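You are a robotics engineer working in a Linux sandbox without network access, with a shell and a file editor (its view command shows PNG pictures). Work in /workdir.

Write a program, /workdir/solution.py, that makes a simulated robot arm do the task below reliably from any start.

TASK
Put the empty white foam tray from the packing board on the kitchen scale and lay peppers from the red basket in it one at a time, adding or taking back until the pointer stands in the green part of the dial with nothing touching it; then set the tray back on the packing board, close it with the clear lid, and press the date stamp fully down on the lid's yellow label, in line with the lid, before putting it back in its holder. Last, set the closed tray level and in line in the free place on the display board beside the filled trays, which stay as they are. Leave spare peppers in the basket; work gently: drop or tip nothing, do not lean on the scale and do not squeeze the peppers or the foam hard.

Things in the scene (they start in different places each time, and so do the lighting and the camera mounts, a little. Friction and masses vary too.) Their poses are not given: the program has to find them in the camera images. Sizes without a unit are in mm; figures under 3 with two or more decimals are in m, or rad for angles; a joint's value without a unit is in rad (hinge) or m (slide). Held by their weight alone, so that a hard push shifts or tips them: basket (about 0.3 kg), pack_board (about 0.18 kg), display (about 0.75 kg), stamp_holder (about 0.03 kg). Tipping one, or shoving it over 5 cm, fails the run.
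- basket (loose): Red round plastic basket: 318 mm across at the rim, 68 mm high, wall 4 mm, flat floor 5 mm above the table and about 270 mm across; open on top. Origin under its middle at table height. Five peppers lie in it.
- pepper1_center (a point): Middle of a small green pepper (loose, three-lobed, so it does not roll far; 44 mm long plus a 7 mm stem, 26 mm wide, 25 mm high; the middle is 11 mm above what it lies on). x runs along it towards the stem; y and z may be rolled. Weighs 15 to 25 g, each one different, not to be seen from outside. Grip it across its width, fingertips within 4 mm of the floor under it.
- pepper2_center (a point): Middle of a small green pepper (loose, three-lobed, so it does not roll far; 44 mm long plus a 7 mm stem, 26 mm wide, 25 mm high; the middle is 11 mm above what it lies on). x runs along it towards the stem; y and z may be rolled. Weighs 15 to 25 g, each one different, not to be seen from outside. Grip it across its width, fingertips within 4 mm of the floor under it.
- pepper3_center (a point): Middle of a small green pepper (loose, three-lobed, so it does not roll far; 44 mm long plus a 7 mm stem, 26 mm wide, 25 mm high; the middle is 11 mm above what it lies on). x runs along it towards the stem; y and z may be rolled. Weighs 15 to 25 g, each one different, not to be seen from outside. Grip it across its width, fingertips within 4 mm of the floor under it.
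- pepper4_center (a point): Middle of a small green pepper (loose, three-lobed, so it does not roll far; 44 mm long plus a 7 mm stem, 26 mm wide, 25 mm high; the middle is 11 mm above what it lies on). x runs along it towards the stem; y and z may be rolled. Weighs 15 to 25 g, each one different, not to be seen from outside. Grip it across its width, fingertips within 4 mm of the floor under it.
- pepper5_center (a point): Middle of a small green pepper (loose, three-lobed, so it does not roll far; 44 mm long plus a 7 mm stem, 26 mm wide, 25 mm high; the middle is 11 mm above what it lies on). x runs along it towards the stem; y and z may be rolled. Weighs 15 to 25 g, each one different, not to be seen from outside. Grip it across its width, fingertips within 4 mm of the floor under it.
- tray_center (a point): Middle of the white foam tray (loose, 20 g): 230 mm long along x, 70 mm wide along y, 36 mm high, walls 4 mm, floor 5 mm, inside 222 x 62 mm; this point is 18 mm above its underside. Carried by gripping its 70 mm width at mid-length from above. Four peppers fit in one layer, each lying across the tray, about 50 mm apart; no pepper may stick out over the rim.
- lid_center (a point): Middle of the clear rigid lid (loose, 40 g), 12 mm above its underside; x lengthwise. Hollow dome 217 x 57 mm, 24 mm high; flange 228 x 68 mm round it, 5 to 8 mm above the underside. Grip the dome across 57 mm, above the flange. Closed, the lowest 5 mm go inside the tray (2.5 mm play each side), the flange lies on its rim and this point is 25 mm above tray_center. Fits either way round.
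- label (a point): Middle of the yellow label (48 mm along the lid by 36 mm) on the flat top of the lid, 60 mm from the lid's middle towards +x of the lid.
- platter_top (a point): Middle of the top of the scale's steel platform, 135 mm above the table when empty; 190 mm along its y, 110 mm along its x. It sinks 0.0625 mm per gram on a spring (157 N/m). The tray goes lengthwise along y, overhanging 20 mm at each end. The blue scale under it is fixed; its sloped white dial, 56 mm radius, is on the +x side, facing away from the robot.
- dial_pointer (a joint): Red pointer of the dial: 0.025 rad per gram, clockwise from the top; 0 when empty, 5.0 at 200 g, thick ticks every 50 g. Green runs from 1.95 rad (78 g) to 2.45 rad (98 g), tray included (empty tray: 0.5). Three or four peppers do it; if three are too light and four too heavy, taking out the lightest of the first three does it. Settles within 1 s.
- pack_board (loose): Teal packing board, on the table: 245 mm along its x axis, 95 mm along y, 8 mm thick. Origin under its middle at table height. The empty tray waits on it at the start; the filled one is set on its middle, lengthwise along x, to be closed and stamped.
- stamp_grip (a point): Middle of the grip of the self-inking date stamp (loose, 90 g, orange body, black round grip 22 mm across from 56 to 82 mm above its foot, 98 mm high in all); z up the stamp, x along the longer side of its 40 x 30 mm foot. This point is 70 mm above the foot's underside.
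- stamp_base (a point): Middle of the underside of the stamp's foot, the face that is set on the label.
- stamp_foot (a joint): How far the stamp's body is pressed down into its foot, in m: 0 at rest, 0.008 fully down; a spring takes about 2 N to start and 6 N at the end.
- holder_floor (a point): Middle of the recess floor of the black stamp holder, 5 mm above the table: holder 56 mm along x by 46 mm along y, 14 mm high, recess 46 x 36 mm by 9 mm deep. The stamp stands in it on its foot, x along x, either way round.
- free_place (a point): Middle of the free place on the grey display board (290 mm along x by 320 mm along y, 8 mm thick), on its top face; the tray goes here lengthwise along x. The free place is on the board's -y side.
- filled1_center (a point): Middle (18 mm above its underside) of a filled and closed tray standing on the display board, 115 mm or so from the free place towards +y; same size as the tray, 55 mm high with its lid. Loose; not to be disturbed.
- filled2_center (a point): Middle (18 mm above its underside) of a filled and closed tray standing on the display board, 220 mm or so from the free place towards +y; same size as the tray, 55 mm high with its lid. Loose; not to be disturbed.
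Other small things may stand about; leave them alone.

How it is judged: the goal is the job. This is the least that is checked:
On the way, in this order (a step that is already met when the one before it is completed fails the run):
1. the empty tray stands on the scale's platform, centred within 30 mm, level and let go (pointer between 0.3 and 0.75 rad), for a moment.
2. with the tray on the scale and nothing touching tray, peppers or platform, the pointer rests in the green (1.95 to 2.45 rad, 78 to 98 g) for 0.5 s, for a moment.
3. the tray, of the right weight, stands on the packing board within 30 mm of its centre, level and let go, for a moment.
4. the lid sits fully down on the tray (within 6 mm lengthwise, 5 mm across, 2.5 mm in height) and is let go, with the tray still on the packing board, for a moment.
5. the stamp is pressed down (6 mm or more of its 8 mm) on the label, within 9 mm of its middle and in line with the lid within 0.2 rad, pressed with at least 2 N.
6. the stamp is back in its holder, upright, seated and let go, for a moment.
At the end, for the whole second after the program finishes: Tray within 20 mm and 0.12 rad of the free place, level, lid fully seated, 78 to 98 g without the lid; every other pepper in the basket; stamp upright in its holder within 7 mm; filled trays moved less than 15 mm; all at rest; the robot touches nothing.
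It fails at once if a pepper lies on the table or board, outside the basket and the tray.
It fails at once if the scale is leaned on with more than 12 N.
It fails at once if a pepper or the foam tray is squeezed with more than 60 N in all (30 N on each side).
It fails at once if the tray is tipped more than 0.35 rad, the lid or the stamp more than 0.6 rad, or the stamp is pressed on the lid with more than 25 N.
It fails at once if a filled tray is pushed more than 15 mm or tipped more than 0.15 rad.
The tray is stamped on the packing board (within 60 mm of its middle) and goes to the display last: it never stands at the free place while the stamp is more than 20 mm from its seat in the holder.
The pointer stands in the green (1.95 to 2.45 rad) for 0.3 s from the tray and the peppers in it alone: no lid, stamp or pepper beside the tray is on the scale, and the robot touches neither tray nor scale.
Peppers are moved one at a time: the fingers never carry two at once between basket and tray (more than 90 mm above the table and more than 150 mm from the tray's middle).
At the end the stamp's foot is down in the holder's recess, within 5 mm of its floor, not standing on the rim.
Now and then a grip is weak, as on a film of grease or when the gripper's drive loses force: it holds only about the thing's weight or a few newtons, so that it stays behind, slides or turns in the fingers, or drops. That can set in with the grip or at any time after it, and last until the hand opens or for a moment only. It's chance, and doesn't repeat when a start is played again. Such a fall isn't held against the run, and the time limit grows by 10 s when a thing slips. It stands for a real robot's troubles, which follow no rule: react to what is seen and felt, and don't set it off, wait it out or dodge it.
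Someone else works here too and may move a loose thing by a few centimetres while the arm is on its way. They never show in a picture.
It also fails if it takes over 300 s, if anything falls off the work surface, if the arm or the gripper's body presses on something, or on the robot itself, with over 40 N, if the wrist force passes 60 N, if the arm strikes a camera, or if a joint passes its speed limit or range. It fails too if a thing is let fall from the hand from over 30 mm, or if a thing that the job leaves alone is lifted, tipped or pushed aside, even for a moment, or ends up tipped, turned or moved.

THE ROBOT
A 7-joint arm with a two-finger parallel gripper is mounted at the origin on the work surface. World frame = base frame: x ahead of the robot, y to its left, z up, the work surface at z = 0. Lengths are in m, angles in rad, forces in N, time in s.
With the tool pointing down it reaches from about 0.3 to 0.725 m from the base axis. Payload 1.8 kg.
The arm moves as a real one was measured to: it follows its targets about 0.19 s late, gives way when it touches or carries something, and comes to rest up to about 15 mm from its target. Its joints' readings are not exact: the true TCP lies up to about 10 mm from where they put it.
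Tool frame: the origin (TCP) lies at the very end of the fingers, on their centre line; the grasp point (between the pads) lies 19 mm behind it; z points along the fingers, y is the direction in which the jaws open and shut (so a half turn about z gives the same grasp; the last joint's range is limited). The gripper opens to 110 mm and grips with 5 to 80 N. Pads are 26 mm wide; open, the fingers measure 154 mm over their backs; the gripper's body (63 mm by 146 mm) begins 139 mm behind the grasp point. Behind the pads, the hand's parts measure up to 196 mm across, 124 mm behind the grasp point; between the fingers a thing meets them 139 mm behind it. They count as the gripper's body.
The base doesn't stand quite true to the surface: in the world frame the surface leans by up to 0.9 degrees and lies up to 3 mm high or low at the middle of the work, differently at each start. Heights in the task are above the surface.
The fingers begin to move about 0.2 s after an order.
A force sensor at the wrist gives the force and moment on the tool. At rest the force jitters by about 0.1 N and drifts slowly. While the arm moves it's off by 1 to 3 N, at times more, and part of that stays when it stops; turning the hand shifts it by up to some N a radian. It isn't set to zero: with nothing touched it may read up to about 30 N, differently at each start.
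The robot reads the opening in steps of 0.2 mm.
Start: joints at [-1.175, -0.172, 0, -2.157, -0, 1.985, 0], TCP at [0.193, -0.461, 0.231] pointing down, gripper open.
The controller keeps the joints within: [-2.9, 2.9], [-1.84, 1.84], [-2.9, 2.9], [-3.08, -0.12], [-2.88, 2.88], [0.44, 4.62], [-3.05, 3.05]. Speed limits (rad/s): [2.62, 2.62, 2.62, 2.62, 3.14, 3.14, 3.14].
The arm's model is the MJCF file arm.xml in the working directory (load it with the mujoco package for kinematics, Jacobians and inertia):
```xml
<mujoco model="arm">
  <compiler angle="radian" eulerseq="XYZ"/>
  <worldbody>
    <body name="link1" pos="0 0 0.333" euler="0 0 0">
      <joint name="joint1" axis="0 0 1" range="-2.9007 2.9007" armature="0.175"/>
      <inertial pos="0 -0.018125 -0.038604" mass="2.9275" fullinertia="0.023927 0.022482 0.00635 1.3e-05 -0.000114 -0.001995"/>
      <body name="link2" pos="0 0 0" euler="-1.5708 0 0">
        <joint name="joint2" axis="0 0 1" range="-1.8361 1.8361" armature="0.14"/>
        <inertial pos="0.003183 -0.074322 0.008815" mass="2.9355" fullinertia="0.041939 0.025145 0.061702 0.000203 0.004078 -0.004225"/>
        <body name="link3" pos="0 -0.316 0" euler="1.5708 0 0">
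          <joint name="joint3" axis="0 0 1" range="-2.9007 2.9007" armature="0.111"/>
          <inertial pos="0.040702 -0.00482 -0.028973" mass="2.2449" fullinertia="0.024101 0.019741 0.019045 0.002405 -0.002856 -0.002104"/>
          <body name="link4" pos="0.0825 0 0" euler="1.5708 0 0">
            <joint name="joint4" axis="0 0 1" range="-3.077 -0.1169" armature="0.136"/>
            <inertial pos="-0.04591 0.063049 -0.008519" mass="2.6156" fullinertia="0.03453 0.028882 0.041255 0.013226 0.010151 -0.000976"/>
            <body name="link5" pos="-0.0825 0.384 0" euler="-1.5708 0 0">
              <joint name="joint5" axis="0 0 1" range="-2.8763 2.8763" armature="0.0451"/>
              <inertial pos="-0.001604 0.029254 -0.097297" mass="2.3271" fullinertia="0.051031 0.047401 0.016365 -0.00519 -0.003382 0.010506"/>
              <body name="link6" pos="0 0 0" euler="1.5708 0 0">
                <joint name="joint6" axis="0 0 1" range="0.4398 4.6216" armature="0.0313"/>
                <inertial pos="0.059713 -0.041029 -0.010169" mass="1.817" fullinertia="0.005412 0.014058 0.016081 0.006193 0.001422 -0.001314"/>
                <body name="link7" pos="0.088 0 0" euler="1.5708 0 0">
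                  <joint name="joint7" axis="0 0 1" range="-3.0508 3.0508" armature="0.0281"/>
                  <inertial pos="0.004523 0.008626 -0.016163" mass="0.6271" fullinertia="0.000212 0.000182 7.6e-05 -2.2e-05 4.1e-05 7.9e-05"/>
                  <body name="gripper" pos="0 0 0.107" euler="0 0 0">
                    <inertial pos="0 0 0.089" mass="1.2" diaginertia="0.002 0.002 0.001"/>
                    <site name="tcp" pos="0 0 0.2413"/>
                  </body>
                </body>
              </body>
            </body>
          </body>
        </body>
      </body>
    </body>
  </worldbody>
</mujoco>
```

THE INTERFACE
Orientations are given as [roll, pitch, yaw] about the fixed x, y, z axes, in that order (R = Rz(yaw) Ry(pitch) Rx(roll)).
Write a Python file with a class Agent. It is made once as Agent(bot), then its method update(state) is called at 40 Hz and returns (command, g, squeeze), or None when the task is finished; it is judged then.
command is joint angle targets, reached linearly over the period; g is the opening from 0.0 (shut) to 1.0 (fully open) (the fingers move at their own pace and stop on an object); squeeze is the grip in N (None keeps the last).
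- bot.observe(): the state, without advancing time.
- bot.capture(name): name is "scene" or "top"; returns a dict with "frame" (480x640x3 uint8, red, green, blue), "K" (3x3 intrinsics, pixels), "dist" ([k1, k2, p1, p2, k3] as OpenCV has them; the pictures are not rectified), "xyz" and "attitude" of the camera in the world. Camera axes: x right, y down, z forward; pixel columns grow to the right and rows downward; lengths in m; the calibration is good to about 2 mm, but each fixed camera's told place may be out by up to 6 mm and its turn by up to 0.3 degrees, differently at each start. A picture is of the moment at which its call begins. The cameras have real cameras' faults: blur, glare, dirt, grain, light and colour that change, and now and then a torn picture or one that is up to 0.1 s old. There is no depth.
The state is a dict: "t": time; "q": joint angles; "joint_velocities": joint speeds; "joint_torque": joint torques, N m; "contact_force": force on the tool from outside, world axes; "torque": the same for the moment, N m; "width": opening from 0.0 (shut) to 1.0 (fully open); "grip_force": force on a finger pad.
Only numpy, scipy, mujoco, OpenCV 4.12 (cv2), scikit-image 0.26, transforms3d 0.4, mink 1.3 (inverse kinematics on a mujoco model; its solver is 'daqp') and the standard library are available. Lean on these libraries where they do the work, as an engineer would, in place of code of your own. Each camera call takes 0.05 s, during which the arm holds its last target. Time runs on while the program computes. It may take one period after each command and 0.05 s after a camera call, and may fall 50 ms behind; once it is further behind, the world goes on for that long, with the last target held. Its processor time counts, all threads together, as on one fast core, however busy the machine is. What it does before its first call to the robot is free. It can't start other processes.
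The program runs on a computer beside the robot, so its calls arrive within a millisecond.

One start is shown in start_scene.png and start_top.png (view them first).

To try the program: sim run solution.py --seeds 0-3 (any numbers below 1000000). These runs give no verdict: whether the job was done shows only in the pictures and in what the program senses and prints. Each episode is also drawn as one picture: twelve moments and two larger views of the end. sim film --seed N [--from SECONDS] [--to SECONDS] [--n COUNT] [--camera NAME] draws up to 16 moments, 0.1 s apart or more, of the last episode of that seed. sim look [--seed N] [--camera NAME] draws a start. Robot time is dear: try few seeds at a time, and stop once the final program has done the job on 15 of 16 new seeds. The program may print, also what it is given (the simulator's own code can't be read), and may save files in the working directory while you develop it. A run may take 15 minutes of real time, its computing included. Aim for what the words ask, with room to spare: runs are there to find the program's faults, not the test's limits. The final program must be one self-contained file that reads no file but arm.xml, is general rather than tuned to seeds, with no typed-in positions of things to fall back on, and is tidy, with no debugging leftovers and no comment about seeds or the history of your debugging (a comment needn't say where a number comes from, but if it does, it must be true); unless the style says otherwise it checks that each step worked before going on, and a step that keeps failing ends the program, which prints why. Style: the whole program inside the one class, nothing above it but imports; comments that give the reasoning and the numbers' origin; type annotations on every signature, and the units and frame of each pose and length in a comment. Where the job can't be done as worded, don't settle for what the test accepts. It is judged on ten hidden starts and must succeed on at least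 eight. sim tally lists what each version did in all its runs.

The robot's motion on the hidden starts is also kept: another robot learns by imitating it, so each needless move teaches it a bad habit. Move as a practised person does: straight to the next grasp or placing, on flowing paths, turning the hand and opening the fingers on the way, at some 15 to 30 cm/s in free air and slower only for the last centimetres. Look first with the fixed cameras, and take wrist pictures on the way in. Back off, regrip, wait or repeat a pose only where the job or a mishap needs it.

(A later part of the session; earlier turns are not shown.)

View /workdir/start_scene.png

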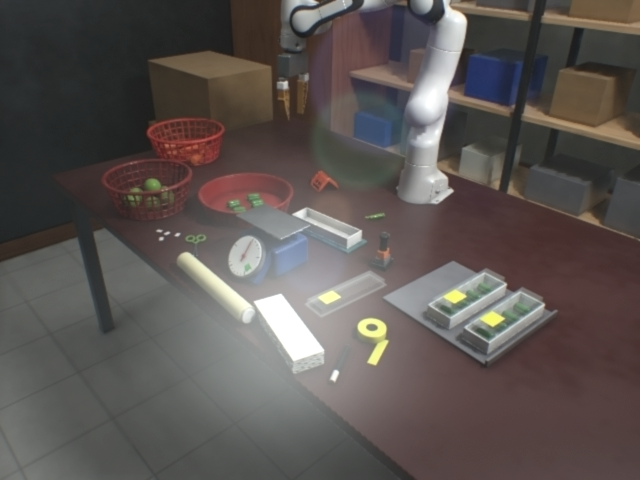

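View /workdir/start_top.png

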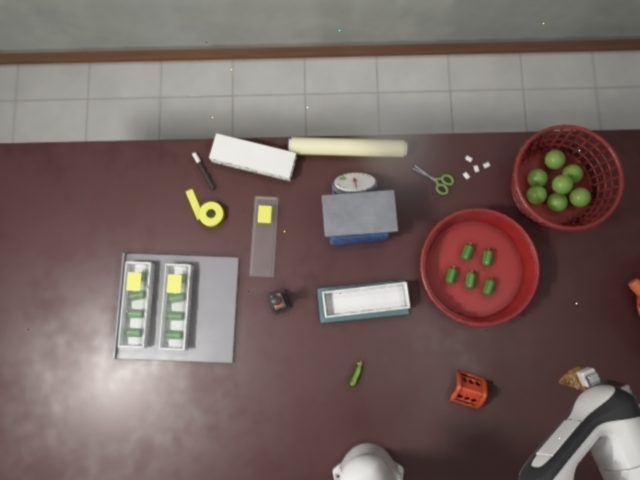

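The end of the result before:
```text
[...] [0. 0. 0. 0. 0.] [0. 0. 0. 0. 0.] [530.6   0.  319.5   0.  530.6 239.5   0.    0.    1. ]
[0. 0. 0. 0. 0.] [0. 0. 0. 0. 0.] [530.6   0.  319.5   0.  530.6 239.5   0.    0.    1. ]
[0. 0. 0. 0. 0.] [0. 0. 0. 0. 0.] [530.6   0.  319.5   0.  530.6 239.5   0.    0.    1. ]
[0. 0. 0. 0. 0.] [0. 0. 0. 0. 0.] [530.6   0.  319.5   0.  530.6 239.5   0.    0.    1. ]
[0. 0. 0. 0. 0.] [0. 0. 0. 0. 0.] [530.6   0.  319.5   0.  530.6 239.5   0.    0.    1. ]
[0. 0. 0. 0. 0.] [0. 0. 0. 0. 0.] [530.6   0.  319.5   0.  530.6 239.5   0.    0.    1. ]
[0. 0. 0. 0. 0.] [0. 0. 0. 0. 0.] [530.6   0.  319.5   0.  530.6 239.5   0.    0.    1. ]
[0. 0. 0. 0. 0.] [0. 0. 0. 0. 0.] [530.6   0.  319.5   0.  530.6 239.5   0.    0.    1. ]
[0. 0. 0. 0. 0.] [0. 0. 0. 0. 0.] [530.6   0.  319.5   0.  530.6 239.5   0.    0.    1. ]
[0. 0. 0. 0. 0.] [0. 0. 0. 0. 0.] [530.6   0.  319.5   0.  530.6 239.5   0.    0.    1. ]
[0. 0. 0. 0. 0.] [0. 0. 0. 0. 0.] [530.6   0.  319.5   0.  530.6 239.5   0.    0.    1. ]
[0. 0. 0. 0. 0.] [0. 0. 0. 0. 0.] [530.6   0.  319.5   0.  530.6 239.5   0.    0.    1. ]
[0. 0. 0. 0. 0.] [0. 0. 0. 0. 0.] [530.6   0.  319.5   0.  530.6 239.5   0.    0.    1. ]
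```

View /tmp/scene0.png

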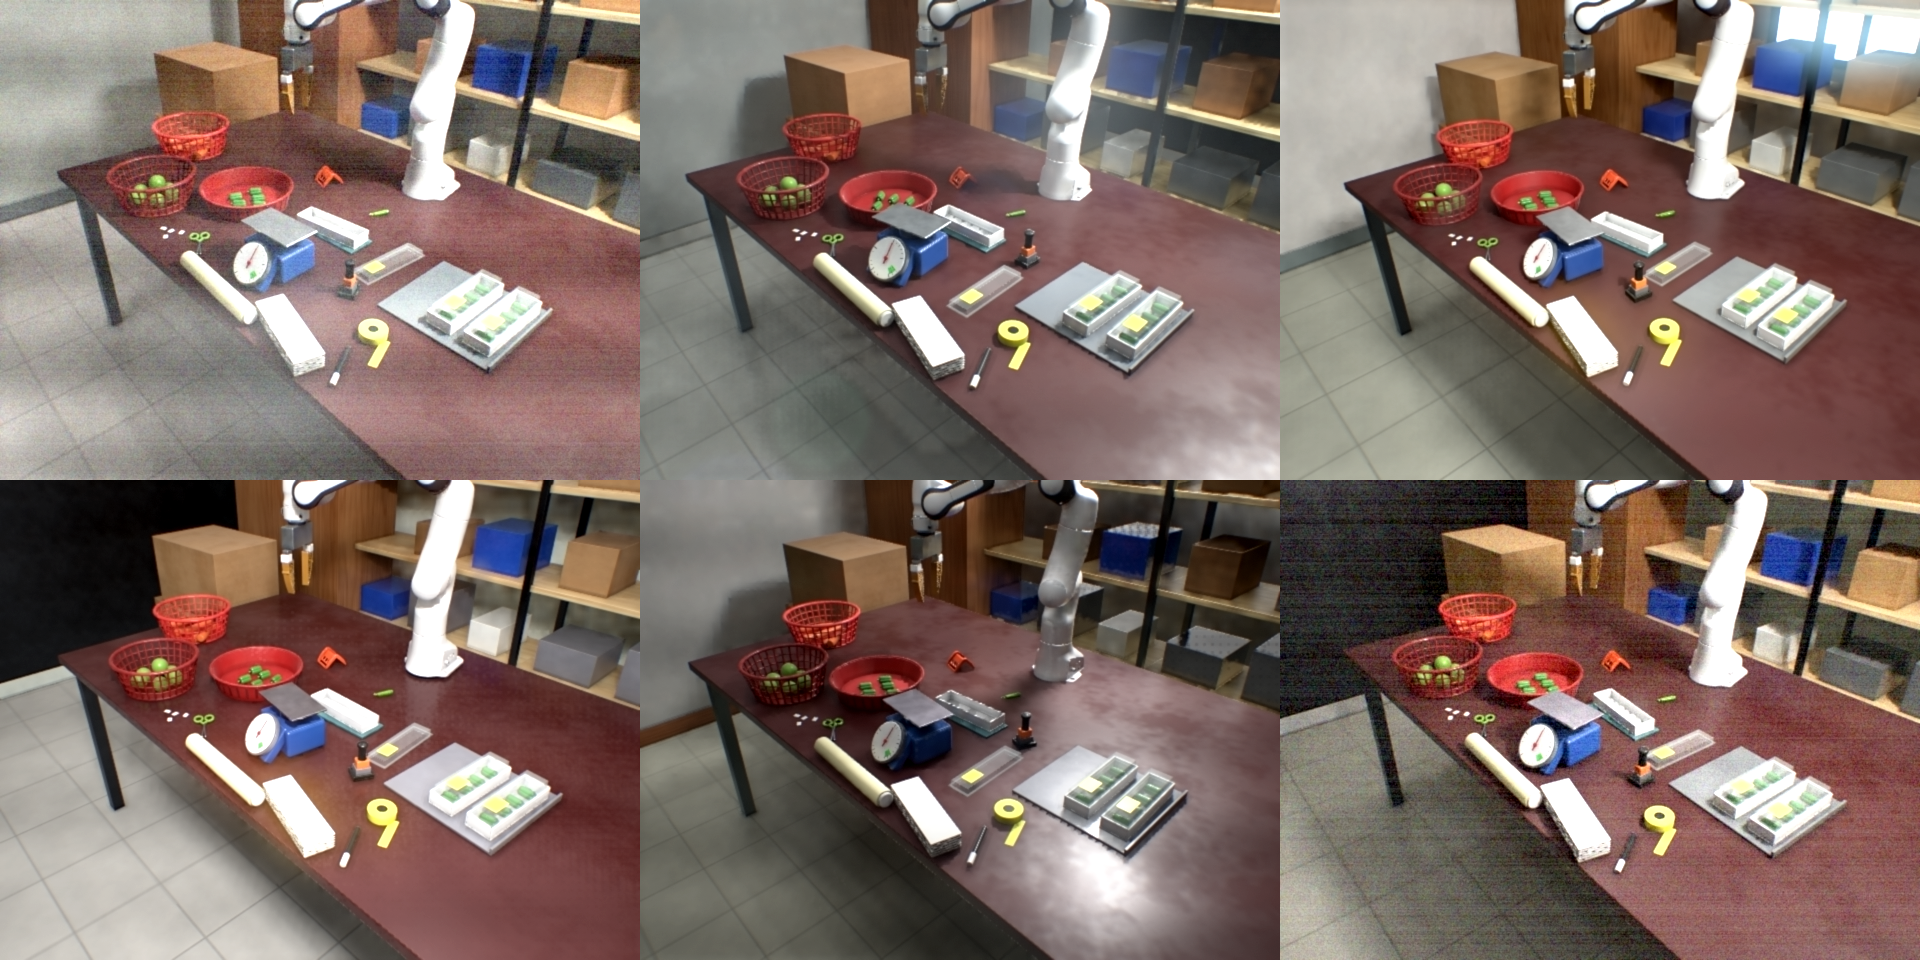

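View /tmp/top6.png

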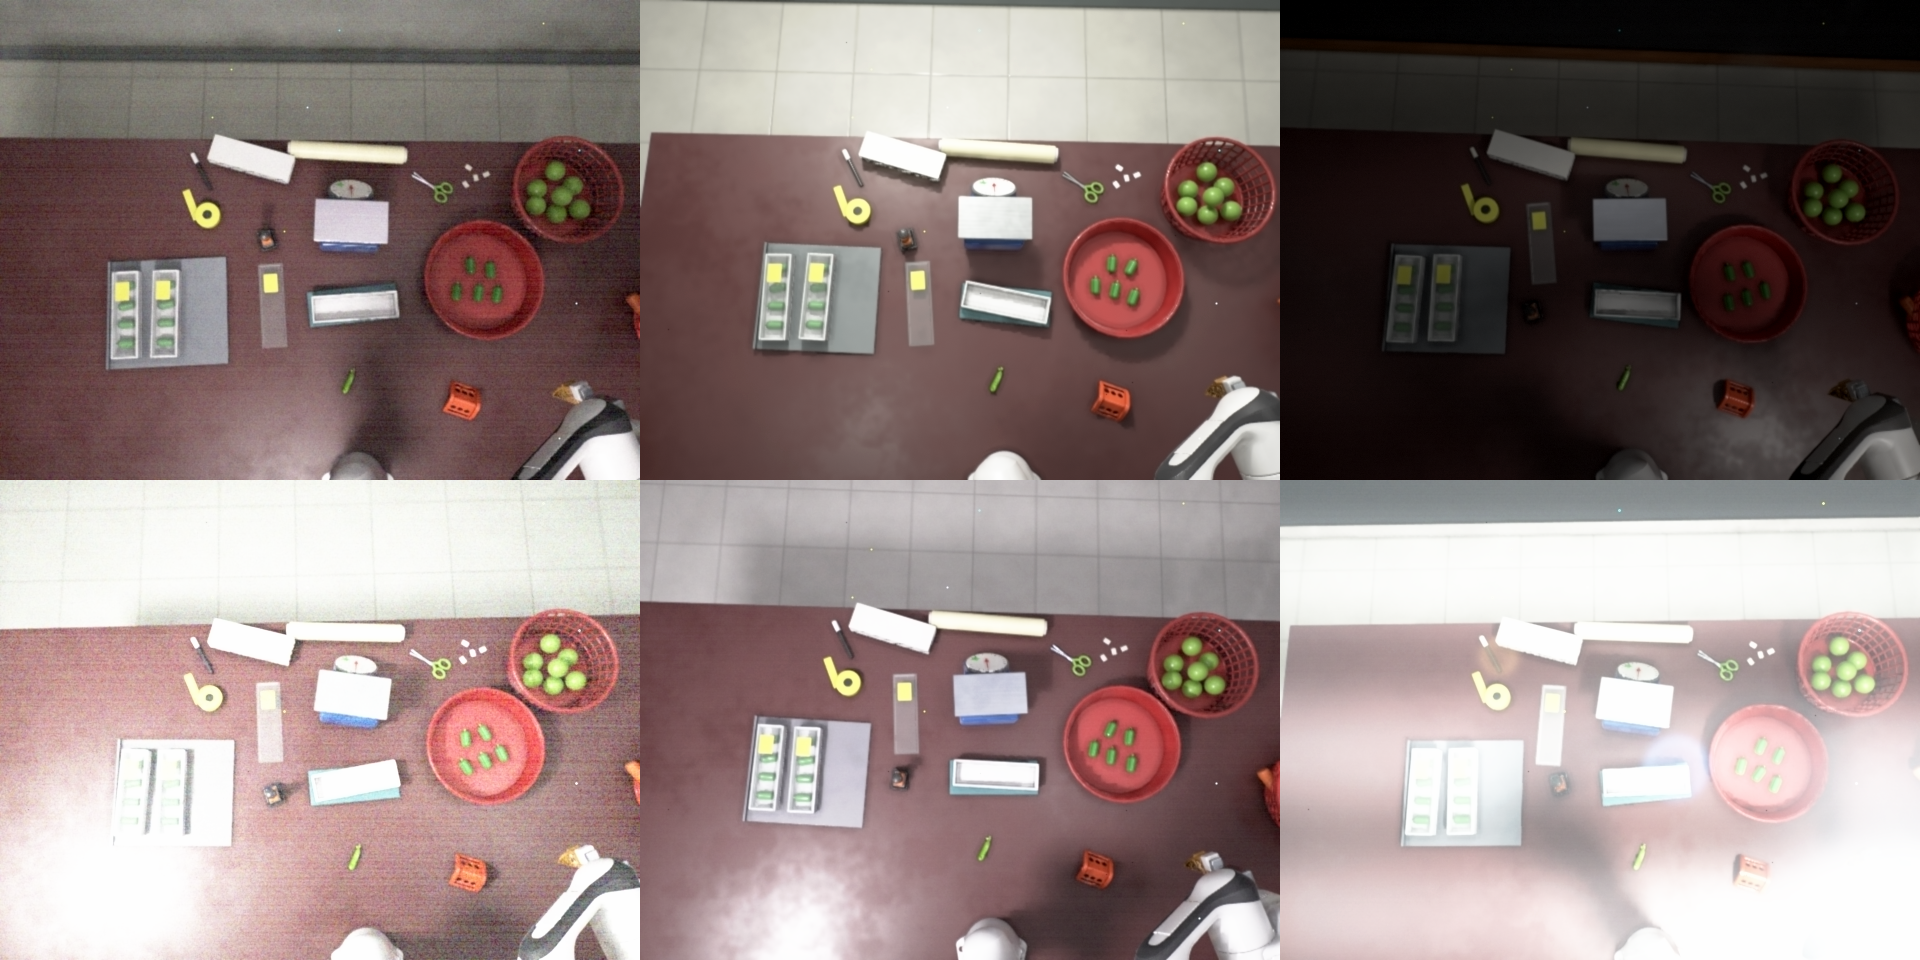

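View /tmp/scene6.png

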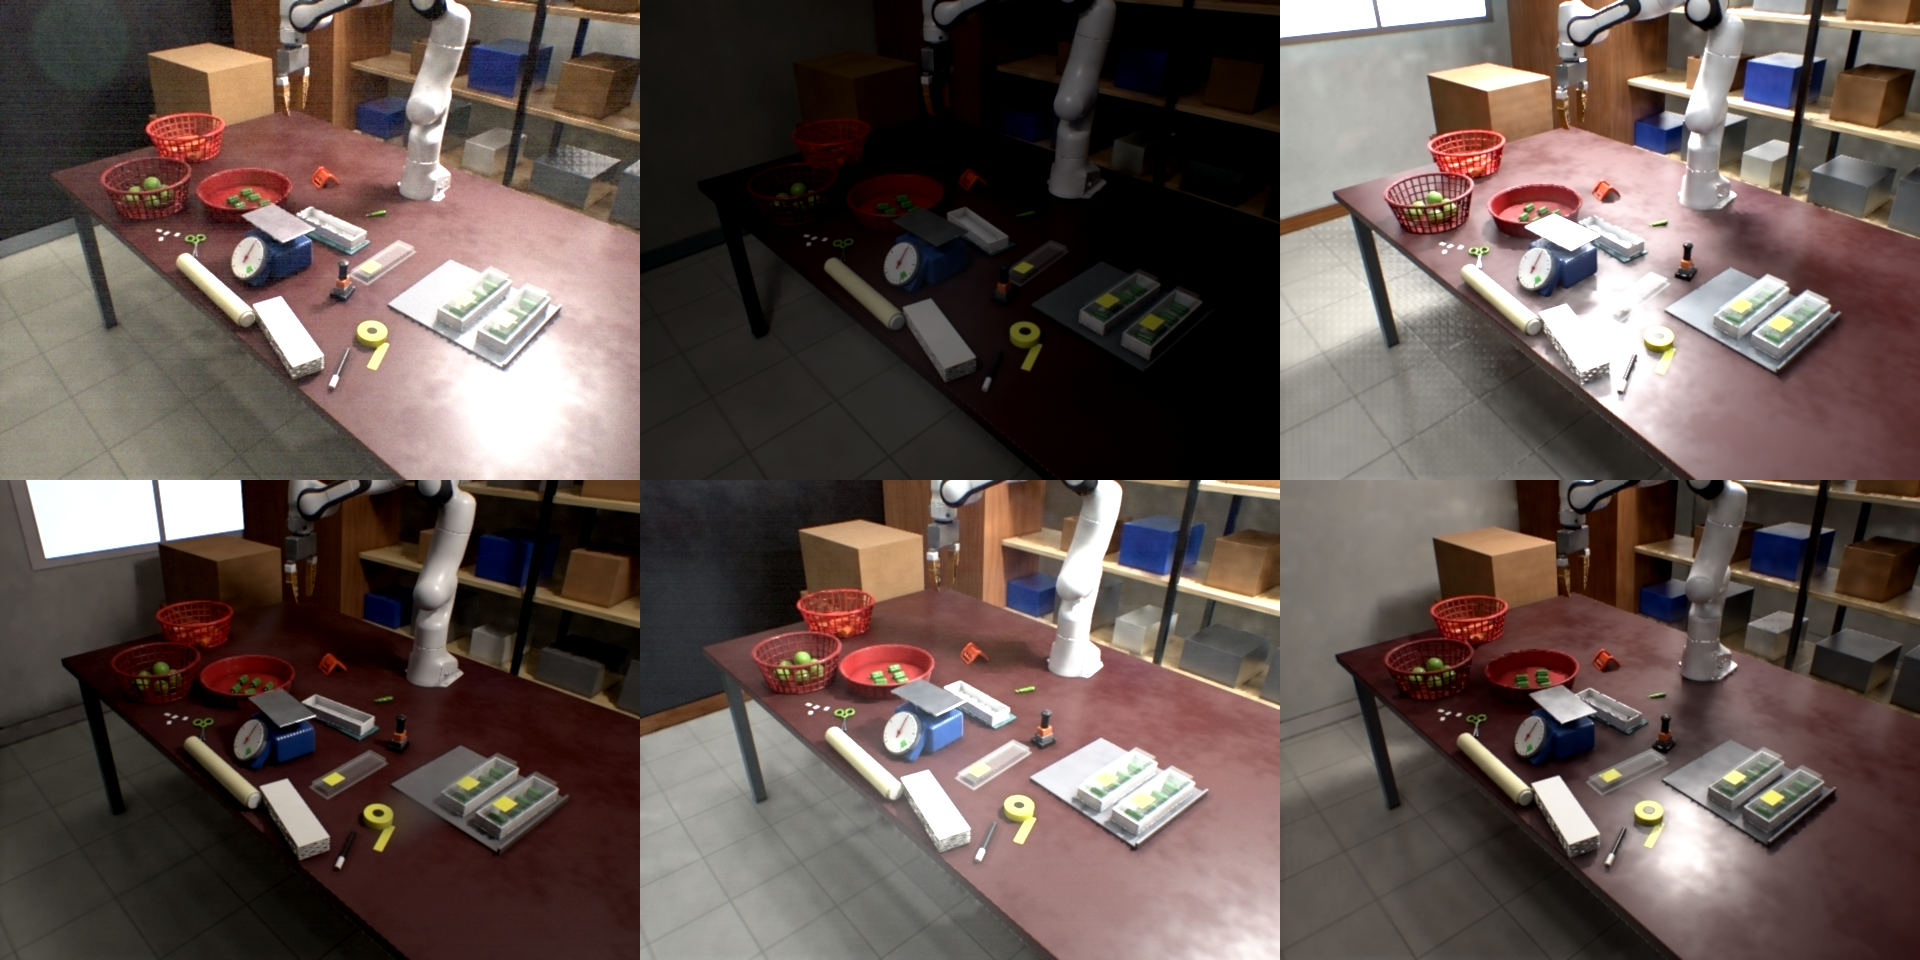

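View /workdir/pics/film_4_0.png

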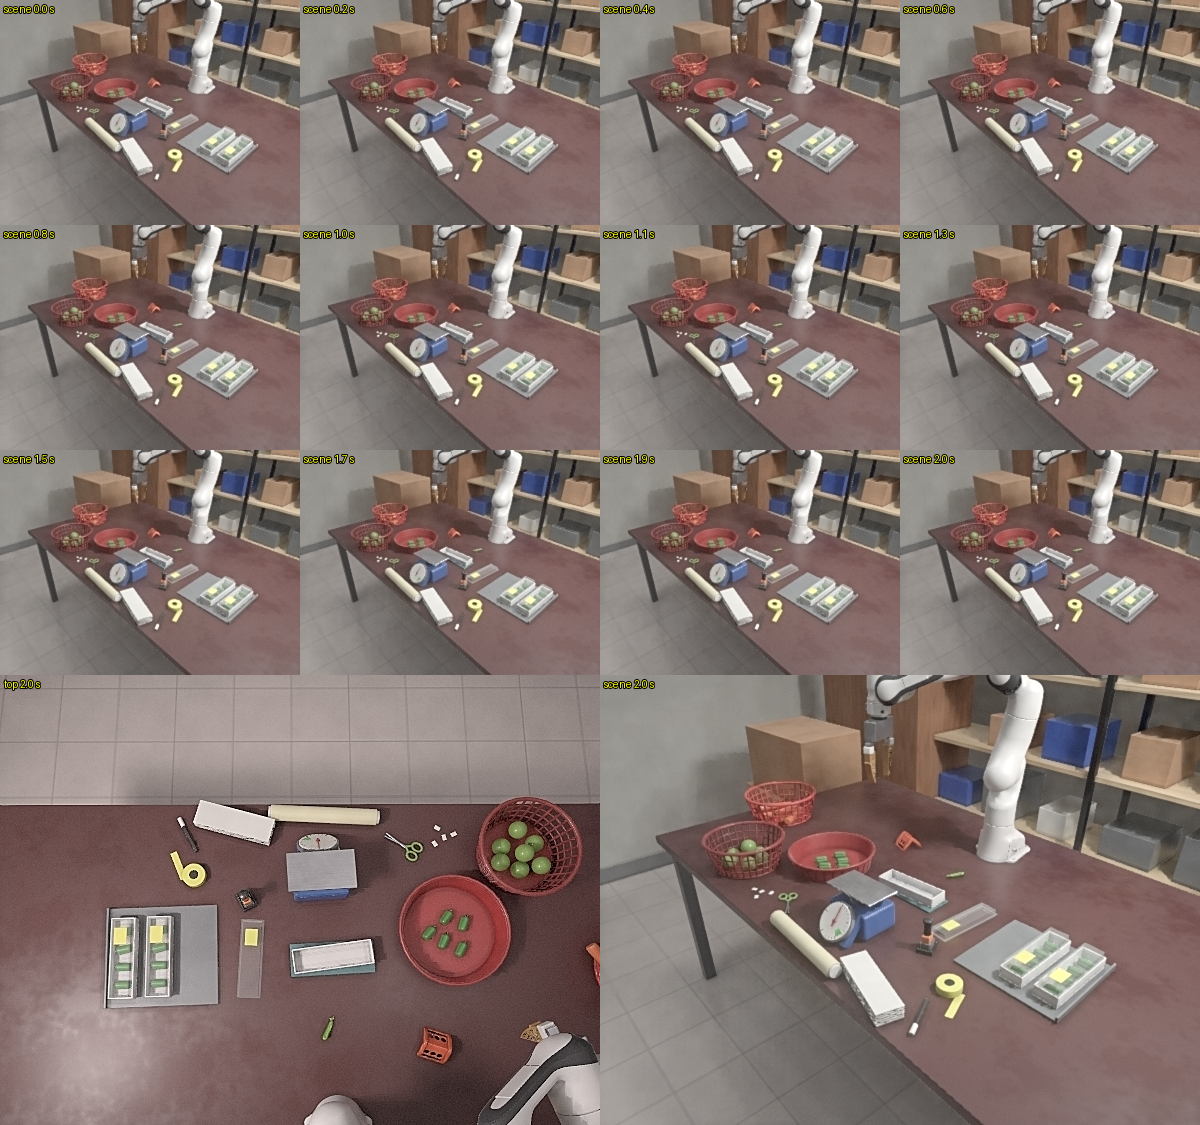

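```bash
cd /workdir; cat > dev/u.py <<'E'
import pickle,numpy as np,cv2
from transforms3d.euler import euler2mat
def load(s): return pickle.load(open(f'/workdir/data/s{s}.pkl','rb'))
def avg(d,c): return np.mean([x['frame'] for x in d[c]],0).astype(np.float32)
def proj(cam,P):
    R=euler2mat(*cam['attitude']); p=(np.asarray(P,float)-cam['xyz'])@R@np.asarray(cam['K']).T
    return p[...,:2]/p[...,2:]
def back(cam,uv,z):
    R=euler2mat(*cam['attitude']); d=R@np.linalg.inv(cam['K'])@[uv[0],uv[1],1]
    return cam['xyz']+d*(z-cam['xyz'][2])/d[2]
def crop(im,x,y,w,h,k): return cv2.resize(im[y:y+h,x:x+w],None,fx=k,fy=k,interpolation=cv2.INTER_CUBIC)
def save(fn,im): cv2.imwrite(fn,np.clip(im,0,255).astype(np.uint8)[...,::-1])
def tile(ims,n):
    ims=list(ims)
    while len(ims)%n: ims.append(np.zeros_like(ims[0]))
    return np.vstack([np.hstack(ims[i:i+n]) for i in range(0,len(ims),n)])
E
cd dev; python - <<'E'
from u import *
save('/tmp/a.png',tile([crop(avg(load(s),'scene'),200,170,240,150,4) for s in(1,2,3,10)],2))
save('/tmp/b.png',tile([crop(avg(load(s),'top'),230,160,240,190,4) for s in(1,2,3,7)],2))
save('/tmp/c.png',tile([crop(avg(load(s),'scene'),260,20,70,110,7) for s in(1,2,3,10)],4))
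for s in range(16):
    d=load(s); print(s,[[int(x['frame'].mean()) for x in d[c]] for c in('top','scene')])
E
```

View /tmp/a.png

View /tmp/b.png

View /tmp/c.png

```text
0 [[158, 158, 153, 158, 156, 158], [135, 135, 135, 135, 134, 135]]
1 [[83, 83, 83, 83, 80, 87], [112, 112, 113, 113, 113, 112]]
2 [[97, 97, 96, 96, 97, 99], [118, 118, 118, 118, 118, 118]]
3 [[127, 129, 127, 131, 127, 127], [109, 109, 109, 109, 109, 108]]
4 [[123, 117, 125, 123, 129, 124], [90, 90, 90, 90, 90, 90]]
5 [[146, 146, 145, 146, 146, 148], [102, 102, 102, 102, 102, 102]]
6 [[98, 97, 97, 98, 98, 98], [122, 122, 122, 122, 122, 121]]
7 [[131, 132, 131, 130, 130, 130], [15, 15, 15, 15, 15, 15]]
8 [[24, 23, 21, 24, 23, 26], [134, 134, 134, 134, 134, 134]]
9 [[201, 194, 196, 200, 204, 201], [49, 49, 49, 49, 49, 49]]
10 [[135, 135, 135, 135, 134, 132], [120, 121, 120, 119, 120, 121]]
11 [[212, 207, 208, 210, 212, 208], [77, 77, 77, 77, 77, 77]]
12 [[144, 144, 140, 147, 147, 144], [140, 140, 140, 140, 140, 140]]
13 [[110, 110, 110, 118, 112, 112], [107, 107, 107, 107, 107, 107]]
14 [[103, 105, 105, 106, 105, 105], [128, 128, 127, 127, 128, 128]]
15 [[123, 133, 129, 128, 129, 129], [55, 55, 55, 55, 55, 55]]
```

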